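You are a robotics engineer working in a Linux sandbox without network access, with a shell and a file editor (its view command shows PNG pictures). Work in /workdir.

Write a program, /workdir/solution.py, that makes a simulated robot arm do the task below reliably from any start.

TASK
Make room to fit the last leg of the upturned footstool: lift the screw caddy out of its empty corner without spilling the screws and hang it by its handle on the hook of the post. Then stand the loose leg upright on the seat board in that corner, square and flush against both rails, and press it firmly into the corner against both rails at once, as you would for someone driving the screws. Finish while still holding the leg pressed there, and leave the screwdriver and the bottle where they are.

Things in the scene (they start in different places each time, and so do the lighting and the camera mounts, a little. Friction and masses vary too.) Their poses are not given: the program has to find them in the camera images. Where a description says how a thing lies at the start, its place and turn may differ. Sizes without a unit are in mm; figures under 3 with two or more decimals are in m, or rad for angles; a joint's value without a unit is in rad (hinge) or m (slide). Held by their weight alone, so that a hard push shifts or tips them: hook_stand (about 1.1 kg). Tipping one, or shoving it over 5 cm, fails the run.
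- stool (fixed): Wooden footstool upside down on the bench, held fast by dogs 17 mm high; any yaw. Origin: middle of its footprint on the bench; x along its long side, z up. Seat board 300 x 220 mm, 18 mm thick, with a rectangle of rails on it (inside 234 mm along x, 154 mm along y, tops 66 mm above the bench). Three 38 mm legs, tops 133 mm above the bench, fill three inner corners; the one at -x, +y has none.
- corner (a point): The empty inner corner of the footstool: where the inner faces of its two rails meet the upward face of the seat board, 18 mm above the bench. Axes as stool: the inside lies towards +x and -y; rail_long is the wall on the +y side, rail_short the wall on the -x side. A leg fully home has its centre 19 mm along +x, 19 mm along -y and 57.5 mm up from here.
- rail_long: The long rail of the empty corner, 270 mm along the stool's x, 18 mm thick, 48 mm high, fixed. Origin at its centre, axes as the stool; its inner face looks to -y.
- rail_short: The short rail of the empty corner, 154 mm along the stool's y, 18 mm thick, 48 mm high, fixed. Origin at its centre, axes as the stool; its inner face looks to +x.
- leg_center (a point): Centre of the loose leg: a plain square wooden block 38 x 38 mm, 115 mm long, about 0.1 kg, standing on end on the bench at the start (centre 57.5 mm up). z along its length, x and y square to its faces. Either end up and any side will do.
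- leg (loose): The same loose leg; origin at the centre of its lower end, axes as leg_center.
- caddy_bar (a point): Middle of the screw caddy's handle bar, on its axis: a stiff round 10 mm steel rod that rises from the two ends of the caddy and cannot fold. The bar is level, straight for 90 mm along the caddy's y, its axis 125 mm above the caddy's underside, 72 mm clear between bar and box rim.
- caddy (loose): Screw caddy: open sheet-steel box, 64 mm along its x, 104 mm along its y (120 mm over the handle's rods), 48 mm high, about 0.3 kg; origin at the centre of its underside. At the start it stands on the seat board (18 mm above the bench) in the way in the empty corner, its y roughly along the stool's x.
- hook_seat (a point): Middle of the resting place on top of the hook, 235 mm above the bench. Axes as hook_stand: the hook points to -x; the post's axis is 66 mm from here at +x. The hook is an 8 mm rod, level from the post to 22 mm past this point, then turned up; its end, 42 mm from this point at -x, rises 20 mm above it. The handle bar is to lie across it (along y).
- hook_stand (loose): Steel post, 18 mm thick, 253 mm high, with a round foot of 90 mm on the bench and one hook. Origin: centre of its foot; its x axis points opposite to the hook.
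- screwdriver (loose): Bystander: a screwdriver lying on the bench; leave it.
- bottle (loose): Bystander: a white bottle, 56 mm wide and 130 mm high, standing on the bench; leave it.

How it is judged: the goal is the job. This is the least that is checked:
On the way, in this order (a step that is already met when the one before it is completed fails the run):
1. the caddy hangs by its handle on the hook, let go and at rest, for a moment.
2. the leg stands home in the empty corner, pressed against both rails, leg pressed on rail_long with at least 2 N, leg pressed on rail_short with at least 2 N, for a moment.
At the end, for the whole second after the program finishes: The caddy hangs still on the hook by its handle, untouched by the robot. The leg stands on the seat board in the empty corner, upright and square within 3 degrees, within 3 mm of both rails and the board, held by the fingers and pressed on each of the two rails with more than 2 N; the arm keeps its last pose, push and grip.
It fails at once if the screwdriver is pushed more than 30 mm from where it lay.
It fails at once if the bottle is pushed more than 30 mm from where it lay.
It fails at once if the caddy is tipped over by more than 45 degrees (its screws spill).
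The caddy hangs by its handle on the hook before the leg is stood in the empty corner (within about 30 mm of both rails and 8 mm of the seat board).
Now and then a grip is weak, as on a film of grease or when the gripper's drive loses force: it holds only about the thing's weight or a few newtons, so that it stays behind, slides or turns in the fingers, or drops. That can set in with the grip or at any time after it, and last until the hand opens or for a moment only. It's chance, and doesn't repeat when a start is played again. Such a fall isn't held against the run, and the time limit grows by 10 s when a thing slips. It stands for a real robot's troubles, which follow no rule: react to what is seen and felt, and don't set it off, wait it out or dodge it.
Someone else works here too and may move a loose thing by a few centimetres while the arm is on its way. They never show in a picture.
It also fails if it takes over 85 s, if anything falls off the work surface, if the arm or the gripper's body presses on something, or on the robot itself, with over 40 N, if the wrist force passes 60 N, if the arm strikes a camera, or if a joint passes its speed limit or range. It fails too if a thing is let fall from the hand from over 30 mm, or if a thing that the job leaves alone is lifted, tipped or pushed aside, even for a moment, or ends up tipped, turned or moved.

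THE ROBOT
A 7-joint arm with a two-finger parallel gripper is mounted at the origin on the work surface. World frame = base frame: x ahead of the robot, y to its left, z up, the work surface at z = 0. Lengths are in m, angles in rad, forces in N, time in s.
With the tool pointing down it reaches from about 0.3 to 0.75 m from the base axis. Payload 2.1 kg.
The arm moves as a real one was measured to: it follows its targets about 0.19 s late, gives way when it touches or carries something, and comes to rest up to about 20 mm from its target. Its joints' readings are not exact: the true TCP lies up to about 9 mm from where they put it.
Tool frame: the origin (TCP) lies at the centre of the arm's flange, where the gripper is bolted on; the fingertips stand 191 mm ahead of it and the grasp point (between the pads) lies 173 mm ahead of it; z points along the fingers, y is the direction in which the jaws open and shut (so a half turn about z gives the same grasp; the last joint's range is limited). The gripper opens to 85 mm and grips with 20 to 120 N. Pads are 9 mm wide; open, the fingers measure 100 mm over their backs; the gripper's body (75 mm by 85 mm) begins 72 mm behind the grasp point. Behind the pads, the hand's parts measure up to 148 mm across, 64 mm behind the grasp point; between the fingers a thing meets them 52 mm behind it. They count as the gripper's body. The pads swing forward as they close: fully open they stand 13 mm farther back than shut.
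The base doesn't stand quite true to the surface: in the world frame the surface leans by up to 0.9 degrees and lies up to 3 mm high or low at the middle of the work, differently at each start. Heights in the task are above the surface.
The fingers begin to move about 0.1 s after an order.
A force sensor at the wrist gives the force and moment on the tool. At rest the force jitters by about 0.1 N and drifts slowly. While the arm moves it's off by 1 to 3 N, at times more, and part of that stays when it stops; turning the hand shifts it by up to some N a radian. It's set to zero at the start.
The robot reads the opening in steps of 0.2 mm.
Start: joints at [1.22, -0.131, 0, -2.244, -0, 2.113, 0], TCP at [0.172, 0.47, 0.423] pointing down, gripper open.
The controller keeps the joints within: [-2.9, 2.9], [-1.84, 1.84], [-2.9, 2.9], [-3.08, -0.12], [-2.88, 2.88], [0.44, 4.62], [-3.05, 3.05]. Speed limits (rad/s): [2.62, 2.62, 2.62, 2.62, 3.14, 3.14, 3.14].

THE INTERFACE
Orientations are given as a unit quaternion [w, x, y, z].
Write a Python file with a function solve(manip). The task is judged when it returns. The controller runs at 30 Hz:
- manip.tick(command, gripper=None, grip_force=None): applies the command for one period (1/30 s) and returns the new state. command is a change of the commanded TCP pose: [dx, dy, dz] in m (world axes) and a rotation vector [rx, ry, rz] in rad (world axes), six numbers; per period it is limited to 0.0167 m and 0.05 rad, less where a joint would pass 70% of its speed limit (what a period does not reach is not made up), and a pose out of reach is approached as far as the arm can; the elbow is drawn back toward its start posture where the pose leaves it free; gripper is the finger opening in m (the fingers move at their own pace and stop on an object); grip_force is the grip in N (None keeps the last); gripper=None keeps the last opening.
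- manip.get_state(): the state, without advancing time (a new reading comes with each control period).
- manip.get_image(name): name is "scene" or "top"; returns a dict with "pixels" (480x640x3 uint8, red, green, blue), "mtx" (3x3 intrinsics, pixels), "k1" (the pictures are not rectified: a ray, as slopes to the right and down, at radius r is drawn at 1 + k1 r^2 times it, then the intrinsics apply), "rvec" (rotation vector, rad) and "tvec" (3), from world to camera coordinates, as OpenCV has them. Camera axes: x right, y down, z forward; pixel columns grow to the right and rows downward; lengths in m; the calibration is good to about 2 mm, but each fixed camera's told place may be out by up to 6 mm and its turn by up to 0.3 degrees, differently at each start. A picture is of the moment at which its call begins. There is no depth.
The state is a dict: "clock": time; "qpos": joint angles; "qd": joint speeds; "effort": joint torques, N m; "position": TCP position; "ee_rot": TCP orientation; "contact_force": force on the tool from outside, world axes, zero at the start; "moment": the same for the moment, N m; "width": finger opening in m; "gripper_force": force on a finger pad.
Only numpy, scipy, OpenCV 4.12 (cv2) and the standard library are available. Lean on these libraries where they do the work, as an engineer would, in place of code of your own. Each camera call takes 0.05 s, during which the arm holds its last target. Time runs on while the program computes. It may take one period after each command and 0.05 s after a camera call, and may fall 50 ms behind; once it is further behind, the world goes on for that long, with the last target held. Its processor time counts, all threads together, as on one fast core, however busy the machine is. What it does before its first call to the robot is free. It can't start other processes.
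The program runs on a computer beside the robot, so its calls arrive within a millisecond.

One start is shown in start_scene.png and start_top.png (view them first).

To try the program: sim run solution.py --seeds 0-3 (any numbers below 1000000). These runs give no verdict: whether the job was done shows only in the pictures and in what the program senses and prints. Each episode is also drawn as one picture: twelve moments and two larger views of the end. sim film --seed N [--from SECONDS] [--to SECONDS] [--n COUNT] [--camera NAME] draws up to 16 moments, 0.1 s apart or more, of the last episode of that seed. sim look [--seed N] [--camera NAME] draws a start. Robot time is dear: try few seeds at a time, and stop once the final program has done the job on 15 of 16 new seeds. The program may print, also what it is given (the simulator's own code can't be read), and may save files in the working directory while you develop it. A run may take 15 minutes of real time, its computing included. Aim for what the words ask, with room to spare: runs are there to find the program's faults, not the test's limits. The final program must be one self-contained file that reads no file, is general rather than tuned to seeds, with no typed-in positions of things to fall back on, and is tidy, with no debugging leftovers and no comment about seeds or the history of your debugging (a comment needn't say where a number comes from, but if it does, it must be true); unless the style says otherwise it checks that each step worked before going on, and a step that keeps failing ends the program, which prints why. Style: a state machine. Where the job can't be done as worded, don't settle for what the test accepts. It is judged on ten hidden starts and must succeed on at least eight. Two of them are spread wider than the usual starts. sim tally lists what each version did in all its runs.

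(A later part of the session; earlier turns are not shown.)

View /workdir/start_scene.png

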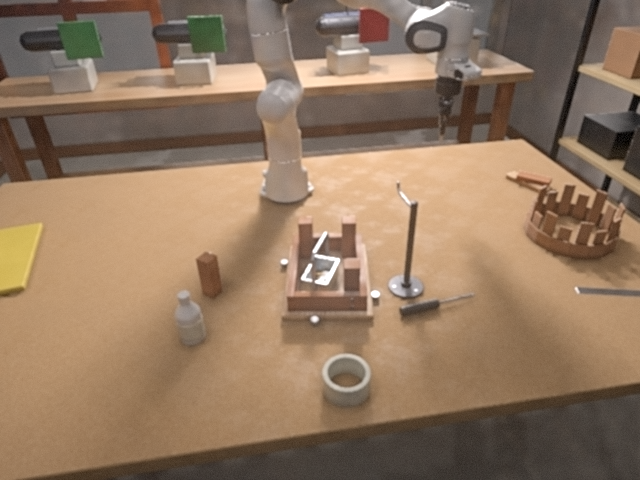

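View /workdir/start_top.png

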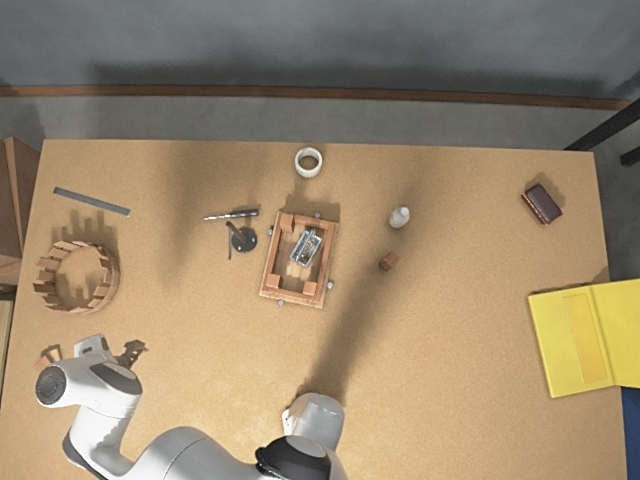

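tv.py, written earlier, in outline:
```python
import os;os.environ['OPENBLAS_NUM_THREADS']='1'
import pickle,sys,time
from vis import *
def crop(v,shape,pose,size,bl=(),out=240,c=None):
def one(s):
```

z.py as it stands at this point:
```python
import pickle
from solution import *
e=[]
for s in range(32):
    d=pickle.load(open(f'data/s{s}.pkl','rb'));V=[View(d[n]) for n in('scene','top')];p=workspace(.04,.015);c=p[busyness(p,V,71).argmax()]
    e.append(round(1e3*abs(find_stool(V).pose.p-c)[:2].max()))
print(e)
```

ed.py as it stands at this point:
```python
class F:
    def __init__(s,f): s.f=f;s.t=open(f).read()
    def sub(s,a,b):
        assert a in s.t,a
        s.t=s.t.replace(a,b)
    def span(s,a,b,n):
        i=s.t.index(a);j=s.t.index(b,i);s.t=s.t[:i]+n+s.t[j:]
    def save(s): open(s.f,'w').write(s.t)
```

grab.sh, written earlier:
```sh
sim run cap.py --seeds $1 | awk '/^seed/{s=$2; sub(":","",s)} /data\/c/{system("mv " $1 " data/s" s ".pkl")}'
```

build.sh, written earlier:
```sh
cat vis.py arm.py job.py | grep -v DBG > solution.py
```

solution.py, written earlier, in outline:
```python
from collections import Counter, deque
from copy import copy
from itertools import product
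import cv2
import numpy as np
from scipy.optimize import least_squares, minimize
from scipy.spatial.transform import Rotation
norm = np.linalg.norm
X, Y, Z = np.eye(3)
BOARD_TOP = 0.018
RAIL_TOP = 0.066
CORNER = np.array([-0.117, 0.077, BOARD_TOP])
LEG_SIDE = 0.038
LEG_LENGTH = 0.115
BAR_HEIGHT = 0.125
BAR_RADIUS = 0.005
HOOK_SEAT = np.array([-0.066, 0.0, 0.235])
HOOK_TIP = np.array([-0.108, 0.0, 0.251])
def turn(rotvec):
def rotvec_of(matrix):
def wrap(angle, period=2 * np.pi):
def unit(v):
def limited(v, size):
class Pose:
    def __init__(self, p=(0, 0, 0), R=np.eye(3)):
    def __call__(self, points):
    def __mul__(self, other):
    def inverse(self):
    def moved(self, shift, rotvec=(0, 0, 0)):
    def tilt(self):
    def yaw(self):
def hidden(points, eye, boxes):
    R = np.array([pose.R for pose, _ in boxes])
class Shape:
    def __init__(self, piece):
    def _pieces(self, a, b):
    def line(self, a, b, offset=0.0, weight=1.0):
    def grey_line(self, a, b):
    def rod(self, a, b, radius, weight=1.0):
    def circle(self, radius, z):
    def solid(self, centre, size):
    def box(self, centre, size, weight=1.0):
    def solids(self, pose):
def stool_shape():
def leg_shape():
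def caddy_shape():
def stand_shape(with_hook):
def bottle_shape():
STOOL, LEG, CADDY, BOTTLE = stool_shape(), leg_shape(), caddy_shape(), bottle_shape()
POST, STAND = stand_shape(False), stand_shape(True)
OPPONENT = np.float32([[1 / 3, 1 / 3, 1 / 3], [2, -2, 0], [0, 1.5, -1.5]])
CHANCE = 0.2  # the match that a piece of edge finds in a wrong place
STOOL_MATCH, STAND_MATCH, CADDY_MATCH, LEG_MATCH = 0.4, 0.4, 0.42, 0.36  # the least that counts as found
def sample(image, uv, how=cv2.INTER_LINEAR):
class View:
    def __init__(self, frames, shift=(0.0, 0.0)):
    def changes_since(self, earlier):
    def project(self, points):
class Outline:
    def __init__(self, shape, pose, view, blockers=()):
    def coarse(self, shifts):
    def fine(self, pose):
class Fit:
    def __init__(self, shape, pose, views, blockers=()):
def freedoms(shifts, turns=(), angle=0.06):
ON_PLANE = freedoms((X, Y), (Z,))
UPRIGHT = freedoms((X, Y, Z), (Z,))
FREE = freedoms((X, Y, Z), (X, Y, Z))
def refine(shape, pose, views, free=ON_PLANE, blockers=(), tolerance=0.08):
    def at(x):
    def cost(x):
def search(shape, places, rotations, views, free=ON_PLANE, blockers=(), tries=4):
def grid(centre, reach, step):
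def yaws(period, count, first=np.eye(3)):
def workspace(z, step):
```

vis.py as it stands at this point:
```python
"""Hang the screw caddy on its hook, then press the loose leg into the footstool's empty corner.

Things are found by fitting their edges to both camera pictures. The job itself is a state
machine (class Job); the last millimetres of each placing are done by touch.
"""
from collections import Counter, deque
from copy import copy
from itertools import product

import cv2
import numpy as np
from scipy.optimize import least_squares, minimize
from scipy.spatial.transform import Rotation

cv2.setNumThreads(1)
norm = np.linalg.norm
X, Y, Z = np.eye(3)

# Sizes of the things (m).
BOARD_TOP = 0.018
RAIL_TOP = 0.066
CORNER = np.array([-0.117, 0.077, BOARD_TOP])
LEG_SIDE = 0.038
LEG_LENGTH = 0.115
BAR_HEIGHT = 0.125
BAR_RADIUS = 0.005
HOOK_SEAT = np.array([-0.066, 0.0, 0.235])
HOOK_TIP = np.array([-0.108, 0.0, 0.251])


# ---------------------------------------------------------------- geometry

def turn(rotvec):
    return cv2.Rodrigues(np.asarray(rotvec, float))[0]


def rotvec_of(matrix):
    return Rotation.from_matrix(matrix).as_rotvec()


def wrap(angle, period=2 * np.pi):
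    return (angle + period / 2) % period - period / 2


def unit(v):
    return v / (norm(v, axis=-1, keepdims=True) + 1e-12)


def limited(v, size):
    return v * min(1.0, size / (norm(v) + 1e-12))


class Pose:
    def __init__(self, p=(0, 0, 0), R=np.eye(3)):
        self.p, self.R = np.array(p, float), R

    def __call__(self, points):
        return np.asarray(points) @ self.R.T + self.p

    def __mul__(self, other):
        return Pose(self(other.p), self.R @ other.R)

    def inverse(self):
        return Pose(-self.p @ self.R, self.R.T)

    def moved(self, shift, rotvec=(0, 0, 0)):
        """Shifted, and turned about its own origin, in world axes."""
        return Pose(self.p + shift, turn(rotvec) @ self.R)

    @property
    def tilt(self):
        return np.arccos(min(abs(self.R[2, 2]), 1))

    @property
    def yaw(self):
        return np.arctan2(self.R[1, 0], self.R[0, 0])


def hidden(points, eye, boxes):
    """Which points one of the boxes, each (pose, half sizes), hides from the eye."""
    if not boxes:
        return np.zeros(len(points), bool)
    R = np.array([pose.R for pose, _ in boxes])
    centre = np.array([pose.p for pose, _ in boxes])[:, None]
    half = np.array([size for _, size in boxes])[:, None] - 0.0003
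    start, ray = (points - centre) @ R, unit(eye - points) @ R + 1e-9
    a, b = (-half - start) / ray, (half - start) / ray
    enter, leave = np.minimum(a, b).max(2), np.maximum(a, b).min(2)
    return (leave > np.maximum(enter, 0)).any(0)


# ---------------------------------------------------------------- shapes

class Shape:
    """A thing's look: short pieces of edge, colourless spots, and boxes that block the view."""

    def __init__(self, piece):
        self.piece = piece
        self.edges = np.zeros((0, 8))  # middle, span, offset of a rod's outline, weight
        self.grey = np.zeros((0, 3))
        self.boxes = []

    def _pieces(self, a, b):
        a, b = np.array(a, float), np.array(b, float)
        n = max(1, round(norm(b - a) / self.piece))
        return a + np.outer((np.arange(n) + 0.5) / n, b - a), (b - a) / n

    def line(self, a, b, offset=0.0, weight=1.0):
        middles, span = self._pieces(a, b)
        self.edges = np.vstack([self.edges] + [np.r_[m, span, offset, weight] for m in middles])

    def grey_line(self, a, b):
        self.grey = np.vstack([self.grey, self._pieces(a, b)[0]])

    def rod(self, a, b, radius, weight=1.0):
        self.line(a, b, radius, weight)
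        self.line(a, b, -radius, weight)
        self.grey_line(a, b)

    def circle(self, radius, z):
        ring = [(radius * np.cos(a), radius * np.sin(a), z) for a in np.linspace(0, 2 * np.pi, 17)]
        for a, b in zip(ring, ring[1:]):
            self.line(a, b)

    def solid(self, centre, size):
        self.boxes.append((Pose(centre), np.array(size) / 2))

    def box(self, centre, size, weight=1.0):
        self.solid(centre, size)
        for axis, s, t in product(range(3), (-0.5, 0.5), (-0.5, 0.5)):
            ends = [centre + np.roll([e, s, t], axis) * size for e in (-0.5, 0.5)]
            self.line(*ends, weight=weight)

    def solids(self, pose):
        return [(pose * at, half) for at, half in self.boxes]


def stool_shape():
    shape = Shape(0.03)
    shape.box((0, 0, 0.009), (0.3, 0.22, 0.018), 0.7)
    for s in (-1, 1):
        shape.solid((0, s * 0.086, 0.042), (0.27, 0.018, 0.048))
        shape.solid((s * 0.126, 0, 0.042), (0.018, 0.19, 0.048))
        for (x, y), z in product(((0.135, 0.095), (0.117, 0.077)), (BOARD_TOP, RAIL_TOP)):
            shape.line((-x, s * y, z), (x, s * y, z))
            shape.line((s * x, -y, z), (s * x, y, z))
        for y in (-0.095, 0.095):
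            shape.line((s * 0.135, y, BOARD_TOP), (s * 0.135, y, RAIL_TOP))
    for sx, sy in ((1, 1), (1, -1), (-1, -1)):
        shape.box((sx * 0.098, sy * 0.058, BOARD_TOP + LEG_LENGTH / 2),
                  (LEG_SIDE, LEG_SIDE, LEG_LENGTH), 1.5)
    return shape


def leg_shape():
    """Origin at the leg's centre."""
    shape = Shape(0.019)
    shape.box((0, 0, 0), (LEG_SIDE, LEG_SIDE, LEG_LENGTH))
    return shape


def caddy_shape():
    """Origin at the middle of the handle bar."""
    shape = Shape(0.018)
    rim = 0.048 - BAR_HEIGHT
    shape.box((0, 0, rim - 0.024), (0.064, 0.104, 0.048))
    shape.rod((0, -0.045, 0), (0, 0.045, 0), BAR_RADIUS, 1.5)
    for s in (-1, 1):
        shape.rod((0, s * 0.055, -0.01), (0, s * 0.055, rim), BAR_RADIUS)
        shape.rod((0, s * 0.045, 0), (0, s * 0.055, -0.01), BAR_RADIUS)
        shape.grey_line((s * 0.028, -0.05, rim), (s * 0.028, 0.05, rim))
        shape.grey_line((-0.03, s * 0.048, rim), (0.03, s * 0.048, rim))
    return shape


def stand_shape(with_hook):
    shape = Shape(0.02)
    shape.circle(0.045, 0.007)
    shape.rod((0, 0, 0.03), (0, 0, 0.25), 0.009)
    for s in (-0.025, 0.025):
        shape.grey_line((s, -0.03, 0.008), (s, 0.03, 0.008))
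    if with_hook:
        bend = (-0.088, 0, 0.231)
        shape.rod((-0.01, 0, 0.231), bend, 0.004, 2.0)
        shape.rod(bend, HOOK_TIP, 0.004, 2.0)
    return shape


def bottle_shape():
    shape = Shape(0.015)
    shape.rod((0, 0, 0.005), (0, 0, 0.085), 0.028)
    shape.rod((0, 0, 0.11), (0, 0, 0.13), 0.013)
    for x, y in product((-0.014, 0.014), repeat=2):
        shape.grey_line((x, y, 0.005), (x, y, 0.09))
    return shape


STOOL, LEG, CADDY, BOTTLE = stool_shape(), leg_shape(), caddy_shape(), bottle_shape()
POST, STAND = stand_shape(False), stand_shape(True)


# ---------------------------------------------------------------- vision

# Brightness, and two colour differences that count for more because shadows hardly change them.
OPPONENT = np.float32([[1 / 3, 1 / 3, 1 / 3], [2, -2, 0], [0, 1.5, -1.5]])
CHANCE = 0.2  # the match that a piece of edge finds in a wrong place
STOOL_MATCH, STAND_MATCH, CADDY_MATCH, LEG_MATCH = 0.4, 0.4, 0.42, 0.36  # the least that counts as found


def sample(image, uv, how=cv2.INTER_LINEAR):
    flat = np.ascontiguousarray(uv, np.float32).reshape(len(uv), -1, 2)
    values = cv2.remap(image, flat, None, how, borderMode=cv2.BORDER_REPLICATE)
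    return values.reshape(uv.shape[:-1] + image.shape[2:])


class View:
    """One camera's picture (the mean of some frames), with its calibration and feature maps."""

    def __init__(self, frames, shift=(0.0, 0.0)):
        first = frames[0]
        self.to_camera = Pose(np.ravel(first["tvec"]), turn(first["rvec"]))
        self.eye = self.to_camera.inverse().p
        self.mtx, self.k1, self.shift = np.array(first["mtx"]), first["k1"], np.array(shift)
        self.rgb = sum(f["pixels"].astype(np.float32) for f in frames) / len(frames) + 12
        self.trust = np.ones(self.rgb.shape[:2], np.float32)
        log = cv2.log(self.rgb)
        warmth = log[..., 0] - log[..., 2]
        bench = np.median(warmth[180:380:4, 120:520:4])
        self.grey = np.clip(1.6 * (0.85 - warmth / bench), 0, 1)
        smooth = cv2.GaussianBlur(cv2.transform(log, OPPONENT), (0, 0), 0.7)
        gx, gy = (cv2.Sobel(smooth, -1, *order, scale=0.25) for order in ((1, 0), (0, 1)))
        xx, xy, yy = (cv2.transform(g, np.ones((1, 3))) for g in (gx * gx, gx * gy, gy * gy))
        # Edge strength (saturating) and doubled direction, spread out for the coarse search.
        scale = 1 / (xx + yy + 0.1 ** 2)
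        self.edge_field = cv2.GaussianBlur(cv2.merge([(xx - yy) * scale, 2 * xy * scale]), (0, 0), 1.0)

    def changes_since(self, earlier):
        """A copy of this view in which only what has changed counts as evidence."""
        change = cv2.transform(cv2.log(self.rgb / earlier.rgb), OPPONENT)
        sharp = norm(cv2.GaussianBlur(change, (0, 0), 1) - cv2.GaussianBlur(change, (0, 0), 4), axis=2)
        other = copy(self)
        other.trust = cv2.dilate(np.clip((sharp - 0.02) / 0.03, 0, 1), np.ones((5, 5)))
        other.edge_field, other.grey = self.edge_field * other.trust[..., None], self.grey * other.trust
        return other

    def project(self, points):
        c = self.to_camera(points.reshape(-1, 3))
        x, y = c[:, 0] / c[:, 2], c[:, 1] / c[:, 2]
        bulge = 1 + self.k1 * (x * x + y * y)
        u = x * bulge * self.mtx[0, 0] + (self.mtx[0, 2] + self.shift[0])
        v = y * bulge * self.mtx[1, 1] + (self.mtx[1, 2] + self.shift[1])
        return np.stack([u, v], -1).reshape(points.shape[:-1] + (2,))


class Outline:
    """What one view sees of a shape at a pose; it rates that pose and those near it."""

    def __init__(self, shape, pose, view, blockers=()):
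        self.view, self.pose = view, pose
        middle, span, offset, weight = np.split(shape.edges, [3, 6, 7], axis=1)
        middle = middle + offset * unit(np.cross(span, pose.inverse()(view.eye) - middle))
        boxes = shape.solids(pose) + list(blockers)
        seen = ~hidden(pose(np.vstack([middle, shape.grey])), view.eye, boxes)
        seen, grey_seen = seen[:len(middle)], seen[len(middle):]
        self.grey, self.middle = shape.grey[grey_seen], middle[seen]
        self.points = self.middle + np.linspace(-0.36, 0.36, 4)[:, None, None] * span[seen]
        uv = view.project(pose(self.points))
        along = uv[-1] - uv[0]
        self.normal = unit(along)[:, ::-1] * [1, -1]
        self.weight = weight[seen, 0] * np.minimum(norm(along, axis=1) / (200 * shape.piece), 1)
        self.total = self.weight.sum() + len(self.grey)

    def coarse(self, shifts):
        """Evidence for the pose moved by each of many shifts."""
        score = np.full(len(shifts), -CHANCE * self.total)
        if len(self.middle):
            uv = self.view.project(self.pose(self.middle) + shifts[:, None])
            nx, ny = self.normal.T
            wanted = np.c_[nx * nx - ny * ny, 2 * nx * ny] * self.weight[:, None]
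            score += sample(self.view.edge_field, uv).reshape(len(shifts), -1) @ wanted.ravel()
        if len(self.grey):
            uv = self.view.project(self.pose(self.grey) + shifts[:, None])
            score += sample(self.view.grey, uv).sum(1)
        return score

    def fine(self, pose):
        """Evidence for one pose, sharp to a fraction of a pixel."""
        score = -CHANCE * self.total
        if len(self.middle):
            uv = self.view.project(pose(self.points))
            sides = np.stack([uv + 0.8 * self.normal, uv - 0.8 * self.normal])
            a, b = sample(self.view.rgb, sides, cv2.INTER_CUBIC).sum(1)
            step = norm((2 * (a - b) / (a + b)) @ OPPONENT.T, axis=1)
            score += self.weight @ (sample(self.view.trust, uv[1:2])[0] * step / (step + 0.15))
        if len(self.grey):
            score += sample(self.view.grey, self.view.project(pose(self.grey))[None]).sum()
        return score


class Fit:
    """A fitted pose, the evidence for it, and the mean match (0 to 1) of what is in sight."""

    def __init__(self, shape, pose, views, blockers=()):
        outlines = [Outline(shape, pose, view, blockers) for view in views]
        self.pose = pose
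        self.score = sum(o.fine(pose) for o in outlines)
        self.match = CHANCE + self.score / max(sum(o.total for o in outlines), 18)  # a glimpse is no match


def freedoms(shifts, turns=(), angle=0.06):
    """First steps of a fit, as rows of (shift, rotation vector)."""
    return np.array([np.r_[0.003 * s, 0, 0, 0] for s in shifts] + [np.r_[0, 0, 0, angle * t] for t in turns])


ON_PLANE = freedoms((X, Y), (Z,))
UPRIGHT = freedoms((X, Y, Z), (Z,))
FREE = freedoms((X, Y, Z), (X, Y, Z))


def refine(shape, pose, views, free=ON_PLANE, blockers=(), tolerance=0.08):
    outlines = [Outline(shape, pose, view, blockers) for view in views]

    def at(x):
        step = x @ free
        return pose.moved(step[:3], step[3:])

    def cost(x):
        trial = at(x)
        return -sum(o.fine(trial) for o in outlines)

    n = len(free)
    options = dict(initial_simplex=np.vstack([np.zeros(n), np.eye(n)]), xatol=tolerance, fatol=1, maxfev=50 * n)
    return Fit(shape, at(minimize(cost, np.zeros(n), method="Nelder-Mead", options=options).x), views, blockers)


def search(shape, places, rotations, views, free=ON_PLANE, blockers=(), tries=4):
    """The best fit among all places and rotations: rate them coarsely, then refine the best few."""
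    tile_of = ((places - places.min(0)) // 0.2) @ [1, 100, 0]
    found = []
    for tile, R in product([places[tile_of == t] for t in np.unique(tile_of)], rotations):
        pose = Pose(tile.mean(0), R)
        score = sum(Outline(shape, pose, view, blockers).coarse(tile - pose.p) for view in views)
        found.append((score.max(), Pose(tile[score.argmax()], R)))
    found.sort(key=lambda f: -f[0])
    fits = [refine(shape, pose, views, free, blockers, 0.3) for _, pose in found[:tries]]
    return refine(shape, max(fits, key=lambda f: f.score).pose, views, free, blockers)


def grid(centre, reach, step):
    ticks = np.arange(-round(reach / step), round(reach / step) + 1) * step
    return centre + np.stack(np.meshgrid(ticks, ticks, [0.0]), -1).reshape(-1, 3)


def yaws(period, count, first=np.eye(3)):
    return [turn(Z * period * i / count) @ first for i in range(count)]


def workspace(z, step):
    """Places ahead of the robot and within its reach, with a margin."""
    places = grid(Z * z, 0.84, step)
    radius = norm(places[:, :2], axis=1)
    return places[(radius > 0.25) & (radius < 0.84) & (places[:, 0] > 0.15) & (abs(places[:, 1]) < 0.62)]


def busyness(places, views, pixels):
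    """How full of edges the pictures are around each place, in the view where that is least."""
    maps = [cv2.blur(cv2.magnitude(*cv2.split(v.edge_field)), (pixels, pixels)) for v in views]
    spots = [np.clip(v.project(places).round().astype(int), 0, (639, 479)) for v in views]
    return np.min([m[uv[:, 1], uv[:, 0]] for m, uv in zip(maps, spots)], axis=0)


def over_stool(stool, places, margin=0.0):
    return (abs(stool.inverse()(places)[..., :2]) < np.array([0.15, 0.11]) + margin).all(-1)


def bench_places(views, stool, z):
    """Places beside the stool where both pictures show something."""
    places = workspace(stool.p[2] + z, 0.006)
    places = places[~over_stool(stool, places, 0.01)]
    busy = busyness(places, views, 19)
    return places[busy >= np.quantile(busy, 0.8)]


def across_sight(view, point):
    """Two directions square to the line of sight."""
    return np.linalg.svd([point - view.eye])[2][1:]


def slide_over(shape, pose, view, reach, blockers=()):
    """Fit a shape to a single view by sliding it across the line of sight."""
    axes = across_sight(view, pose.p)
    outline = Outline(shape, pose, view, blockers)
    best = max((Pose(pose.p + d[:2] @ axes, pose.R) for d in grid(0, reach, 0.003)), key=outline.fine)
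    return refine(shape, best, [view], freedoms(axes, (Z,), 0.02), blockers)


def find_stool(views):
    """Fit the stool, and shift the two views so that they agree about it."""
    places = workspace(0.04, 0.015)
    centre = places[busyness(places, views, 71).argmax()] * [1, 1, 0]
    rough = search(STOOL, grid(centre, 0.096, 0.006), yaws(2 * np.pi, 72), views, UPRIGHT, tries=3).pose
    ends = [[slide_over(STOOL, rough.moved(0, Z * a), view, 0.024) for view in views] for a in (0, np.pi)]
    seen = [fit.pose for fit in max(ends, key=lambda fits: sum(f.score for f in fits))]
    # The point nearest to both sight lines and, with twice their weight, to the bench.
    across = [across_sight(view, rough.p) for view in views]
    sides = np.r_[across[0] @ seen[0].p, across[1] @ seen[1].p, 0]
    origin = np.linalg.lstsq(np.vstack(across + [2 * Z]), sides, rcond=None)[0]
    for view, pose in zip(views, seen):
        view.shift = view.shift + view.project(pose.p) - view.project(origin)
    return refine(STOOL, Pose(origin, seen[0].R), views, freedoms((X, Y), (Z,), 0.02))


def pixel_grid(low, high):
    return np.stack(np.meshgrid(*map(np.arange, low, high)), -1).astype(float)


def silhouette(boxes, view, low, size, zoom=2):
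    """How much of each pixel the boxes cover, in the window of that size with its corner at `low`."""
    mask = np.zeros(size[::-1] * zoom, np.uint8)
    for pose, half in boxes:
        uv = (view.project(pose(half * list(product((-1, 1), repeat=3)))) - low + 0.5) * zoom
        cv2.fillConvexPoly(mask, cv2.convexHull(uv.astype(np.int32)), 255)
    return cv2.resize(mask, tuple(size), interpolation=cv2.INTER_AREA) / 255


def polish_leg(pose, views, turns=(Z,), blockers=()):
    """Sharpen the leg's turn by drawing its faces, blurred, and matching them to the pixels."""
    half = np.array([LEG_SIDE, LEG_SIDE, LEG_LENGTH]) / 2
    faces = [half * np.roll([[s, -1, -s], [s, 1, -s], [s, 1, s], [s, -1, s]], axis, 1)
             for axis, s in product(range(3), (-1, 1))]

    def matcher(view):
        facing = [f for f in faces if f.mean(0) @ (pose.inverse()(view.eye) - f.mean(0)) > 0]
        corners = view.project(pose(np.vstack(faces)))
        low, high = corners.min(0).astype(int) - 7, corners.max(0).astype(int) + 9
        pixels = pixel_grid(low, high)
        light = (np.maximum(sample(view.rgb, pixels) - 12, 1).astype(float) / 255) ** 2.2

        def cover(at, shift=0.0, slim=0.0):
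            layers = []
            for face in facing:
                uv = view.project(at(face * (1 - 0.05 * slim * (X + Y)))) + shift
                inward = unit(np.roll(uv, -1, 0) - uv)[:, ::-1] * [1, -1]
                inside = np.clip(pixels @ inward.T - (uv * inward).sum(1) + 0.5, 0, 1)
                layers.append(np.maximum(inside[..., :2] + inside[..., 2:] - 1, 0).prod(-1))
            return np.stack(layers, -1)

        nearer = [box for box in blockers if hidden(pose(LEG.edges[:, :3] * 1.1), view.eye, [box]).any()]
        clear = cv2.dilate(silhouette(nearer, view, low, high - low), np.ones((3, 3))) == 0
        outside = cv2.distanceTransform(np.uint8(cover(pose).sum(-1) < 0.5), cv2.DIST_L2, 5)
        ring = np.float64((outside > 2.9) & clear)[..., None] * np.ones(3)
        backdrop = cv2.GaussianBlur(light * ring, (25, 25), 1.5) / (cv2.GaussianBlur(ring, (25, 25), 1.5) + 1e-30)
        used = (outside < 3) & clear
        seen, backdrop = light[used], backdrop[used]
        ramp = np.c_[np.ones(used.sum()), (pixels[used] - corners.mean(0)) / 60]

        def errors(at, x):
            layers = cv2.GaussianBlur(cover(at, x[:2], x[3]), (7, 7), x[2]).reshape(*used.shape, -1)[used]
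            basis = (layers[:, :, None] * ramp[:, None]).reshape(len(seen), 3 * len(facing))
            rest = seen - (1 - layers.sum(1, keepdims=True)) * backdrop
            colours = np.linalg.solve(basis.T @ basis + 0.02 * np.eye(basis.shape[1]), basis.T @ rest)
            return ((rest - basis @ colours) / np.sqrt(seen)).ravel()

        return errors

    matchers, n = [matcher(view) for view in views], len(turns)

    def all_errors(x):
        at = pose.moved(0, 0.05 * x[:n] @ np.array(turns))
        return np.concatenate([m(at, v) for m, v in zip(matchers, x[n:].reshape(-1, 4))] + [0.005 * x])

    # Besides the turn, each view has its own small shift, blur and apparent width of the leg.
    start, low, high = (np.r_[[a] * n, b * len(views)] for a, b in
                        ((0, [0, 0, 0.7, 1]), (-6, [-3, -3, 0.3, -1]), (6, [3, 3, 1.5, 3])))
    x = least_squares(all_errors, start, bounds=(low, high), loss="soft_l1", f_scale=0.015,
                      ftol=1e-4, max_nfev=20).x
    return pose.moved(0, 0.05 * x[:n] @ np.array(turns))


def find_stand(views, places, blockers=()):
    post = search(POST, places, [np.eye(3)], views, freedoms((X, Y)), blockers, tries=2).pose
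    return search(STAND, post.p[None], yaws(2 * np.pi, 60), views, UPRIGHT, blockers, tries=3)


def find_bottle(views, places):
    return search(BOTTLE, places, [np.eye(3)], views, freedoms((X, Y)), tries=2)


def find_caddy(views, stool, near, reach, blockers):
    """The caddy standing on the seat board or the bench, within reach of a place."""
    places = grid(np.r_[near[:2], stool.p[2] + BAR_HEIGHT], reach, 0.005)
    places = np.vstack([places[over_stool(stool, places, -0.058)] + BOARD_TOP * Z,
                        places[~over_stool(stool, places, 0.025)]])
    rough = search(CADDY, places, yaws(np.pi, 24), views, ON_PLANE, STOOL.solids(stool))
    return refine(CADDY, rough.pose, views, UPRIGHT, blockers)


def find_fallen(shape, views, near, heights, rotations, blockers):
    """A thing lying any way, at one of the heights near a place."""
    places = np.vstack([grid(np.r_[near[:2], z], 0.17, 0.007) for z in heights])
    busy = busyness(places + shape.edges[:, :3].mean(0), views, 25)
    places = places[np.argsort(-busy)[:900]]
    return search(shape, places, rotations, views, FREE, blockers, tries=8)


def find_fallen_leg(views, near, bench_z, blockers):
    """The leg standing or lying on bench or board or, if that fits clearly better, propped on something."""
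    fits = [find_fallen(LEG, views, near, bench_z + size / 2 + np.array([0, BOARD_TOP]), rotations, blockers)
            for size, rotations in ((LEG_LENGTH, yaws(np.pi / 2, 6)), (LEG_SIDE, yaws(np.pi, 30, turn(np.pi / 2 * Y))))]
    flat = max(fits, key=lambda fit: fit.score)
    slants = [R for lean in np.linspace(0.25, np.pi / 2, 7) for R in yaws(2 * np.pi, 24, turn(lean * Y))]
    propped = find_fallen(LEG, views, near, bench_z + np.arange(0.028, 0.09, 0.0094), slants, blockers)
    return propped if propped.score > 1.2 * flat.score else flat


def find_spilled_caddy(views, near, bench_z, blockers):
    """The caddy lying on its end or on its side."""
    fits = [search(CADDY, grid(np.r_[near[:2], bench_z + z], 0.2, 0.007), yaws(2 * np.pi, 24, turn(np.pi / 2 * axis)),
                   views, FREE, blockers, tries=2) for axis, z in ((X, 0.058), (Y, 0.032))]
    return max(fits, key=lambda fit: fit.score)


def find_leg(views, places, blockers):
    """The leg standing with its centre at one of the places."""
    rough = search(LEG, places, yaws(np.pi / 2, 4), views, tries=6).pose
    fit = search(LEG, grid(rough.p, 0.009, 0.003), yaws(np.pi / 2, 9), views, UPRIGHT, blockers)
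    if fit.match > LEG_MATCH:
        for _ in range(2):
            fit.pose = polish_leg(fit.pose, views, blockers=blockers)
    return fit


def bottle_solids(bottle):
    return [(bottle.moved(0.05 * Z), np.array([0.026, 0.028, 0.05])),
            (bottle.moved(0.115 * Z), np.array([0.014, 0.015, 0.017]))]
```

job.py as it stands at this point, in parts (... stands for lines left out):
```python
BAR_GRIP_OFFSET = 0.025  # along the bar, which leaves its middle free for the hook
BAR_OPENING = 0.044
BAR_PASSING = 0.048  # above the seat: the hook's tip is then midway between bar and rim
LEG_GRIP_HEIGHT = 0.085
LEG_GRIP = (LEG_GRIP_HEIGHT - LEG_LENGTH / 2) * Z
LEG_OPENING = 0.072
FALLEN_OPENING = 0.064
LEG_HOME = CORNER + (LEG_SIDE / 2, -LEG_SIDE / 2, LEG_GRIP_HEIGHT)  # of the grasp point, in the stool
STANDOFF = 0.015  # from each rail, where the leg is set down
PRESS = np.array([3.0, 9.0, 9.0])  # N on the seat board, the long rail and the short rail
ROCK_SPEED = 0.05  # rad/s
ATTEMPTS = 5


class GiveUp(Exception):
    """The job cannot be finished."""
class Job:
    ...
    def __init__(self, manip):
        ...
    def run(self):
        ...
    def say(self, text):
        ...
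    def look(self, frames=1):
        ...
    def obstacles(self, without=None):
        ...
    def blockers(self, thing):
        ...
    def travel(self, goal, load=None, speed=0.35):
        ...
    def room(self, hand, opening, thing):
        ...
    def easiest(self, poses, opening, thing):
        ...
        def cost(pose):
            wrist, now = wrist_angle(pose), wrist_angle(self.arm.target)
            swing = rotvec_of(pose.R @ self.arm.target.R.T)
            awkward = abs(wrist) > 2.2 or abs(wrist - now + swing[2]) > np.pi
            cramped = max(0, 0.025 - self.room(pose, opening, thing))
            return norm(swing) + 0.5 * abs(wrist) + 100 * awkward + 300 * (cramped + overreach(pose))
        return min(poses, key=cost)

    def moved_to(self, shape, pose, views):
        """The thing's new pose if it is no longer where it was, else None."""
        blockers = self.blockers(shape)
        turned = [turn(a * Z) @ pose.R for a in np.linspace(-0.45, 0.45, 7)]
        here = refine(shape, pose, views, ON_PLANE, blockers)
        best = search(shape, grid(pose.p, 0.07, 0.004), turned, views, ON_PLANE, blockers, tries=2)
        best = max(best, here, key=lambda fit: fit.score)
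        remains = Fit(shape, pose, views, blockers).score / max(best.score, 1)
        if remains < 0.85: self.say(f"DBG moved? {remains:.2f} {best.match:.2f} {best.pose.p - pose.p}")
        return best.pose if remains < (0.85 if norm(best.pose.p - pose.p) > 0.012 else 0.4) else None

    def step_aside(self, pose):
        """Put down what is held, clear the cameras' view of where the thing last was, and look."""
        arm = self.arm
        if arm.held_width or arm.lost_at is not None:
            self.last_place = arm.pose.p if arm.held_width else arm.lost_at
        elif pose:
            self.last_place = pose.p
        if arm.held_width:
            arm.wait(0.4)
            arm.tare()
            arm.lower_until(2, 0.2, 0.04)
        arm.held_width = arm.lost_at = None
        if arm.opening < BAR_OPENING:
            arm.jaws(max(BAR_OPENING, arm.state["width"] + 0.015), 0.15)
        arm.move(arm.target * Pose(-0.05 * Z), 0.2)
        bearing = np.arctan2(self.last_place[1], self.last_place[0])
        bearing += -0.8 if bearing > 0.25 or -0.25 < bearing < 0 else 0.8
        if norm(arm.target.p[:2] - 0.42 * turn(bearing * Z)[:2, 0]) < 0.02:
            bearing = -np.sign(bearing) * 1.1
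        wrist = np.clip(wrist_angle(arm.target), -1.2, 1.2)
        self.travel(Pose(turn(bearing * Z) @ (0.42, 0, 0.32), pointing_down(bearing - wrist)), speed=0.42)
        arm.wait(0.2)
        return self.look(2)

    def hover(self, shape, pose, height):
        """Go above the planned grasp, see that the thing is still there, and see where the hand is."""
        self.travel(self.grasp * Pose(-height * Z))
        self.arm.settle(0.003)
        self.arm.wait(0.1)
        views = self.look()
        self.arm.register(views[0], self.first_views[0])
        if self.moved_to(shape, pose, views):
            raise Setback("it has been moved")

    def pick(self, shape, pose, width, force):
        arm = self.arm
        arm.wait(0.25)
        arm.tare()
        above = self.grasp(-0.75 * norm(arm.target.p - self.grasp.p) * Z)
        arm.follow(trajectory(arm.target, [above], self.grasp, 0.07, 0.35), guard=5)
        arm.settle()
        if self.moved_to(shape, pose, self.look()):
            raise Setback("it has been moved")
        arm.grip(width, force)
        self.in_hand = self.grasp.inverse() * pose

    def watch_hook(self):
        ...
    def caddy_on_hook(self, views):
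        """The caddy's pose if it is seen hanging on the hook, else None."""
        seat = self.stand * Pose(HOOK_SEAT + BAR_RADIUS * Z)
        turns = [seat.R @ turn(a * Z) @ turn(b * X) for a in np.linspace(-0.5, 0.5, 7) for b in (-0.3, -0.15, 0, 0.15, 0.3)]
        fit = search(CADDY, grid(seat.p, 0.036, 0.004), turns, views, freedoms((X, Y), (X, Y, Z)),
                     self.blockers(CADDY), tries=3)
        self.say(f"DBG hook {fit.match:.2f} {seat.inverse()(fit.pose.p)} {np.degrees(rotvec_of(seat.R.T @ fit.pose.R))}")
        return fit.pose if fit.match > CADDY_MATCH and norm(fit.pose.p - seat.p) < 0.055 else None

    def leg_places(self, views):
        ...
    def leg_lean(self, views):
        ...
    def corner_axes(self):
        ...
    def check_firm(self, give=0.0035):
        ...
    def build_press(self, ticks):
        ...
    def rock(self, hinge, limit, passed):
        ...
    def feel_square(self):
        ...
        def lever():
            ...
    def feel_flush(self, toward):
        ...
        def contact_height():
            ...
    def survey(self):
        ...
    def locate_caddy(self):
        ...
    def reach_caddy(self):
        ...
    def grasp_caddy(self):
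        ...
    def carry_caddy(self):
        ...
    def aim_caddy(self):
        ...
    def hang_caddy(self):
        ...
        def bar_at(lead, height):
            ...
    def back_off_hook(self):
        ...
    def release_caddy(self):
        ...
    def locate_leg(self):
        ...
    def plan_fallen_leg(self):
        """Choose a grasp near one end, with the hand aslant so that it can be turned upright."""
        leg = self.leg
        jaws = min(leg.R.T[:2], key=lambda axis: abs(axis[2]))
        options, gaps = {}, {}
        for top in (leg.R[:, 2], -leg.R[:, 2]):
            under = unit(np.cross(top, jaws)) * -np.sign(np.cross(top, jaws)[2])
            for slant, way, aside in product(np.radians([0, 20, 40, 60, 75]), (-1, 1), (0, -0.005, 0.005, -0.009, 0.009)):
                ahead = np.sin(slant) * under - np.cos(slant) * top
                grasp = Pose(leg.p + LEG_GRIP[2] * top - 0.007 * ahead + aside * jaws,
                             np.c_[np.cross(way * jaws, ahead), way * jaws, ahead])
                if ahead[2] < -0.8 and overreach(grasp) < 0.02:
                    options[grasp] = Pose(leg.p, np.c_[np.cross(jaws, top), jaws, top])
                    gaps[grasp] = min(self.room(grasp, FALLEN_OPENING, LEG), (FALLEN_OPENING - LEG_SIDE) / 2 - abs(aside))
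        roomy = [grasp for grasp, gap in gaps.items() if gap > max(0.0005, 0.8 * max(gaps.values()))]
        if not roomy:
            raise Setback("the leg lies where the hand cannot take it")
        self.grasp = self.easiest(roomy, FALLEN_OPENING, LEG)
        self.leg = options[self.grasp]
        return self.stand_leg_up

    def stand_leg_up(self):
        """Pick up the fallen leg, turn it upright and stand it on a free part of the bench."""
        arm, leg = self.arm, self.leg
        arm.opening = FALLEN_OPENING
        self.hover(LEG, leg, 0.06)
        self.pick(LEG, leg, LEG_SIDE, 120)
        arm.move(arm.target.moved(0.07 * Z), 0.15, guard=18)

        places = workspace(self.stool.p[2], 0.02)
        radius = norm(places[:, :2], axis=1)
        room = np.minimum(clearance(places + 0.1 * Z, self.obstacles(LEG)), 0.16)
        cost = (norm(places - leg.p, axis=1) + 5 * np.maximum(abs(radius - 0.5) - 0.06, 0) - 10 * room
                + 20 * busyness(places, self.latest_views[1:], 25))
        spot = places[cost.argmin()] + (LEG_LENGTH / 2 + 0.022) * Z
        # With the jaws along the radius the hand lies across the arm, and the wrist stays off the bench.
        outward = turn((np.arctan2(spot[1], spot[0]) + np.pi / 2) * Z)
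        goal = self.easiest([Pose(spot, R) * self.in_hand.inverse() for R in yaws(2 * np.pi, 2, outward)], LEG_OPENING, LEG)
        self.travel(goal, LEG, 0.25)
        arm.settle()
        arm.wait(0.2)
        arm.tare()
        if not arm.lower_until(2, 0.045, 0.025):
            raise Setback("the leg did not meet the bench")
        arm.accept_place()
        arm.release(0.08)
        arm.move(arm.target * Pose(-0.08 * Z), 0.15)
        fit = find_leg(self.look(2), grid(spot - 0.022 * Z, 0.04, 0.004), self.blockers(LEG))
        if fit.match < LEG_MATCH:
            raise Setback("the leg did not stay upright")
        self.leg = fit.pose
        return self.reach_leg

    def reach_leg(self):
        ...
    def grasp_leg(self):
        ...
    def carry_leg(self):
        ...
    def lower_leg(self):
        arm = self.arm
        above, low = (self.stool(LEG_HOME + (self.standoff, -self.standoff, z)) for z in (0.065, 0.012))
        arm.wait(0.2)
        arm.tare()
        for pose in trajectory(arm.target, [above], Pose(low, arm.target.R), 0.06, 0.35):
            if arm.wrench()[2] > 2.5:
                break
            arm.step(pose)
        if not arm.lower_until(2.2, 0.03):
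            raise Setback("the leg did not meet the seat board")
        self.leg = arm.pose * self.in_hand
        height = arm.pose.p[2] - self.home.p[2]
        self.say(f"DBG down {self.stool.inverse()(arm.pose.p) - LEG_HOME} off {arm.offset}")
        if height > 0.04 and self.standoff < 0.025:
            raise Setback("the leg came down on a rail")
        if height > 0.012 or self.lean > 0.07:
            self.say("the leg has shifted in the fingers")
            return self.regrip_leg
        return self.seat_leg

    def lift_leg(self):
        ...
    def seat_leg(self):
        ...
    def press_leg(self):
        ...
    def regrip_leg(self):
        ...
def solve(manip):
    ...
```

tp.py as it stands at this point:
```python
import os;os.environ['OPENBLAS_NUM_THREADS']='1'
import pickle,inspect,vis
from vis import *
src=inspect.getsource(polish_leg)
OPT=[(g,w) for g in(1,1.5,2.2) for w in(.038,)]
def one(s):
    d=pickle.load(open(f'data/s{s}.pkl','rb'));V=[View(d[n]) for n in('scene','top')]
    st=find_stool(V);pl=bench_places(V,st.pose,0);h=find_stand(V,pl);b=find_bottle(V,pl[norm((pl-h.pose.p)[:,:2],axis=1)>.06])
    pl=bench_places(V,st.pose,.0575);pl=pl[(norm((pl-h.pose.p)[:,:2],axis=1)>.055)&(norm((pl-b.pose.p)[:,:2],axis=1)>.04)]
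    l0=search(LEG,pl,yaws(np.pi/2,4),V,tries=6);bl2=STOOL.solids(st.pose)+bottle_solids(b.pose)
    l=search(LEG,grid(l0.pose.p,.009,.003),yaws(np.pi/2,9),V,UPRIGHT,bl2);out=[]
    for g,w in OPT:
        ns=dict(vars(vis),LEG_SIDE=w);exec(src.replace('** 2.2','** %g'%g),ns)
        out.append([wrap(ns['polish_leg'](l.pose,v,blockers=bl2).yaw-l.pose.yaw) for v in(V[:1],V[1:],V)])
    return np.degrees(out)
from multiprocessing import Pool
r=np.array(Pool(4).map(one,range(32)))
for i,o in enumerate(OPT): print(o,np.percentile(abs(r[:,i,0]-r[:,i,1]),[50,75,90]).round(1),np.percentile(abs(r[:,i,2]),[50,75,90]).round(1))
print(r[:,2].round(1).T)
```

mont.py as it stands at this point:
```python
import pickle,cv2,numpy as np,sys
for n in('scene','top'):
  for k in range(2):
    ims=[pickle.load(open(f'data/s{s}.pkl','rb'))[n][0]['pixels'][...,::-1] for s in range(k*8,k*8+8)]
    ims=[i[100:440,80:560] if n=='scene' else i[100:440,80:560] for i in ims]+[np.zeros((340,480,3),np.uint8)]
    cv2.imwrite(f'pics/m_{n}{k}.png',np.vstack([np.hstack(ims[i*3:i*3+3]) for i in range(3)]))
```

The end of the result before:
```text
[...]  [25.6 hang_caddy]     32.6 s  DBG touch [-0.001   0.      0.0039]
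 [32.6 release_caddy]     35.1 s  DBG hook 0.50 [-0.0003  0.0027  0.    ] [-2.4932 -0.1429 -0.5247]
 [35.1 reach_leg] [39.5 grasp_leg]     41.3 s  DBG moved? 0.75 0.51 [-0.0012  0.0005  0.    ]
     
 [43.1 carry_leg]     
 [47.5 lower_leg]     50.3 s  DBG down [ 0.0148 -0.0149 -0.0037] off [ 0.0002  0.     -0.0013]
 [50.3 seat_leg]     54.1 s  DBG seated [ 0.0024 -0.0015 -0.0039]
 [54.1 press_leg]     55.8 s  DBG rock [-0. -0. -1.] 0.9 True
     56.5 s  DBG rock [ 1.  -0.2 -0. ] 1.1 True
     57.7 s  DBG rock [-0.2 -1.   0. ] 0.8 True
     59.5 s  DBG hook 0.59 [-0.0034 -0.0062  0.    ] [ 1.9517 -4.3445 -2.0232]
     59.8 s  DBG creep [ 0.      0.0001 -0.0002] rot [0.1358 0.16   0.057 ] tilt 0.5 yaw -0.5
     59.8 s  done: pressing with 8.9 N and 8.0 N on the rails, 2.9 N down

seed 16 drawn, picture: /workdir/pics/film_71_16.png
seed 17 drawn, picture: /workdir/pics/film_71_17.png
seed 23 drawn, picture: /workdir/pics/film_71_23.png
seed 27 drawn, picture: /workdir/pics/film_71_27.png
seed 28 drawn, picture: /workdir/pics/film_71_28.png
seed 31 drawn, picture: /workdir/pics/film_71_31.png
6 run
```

```bash
cd /workdir; cat > z.py <<'E'
import pickle
from solution import *
from tv import crop
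o=[]
for s,T in((27,(0,32.5,34.5)),(16,(0,31,32.8))):
 d=pickle.load(open(f'data/r{s}.pkl','rb'));P={k:Pose(*v) for k,v in d['ims'][6][3].items()};print(P['leg'].p,P['stool'].inverse()(P['leg'].p))
 for k,n in enumerate(('scene','top')):
  r=[]
  for t in T:
    im=next(i for i in d['ims'] if i[0]==n and i[2]['clock']>=t);r.append(crop(View([im[1]],d['shifts'][k]),LEG,P['leg'],110,STOOL.solids(P['stool']),450))
  o.append(np.hstack(r))
cv2.imwrite('pics/z.png',np.vstack(o))
E
python3 z.py
```

View /workdir/pics/z.png

```text
[ 0.48308801 -0.19432445  0.05943474] [ 0.07694223 -0.14257801  0.05943292]
[ 0.44603433 -0.28243562  0.05348032] [ 0.0366775  -0.22533159  0.05408432]
```

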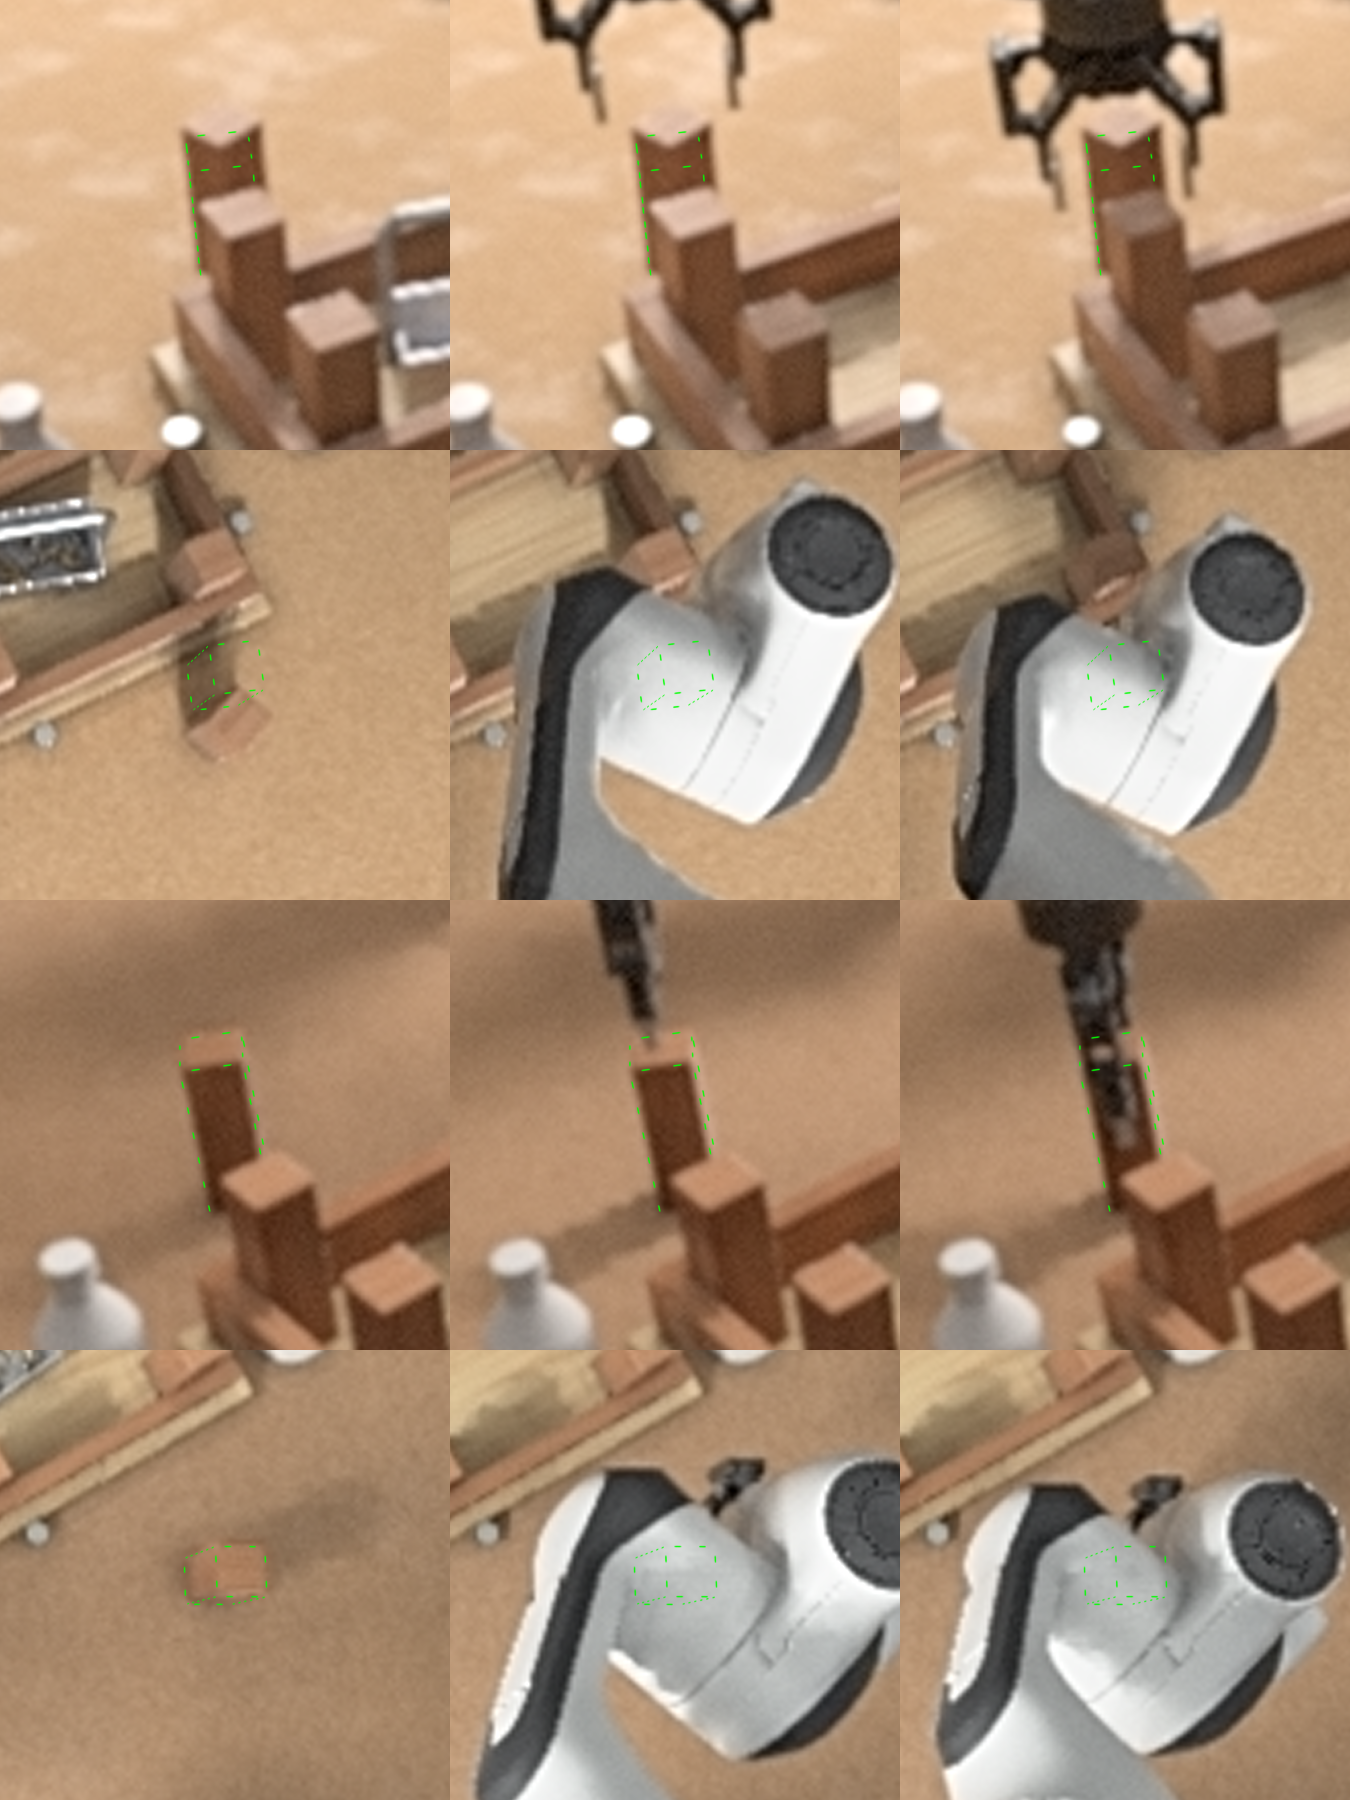

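View /workdir/pics/z.png

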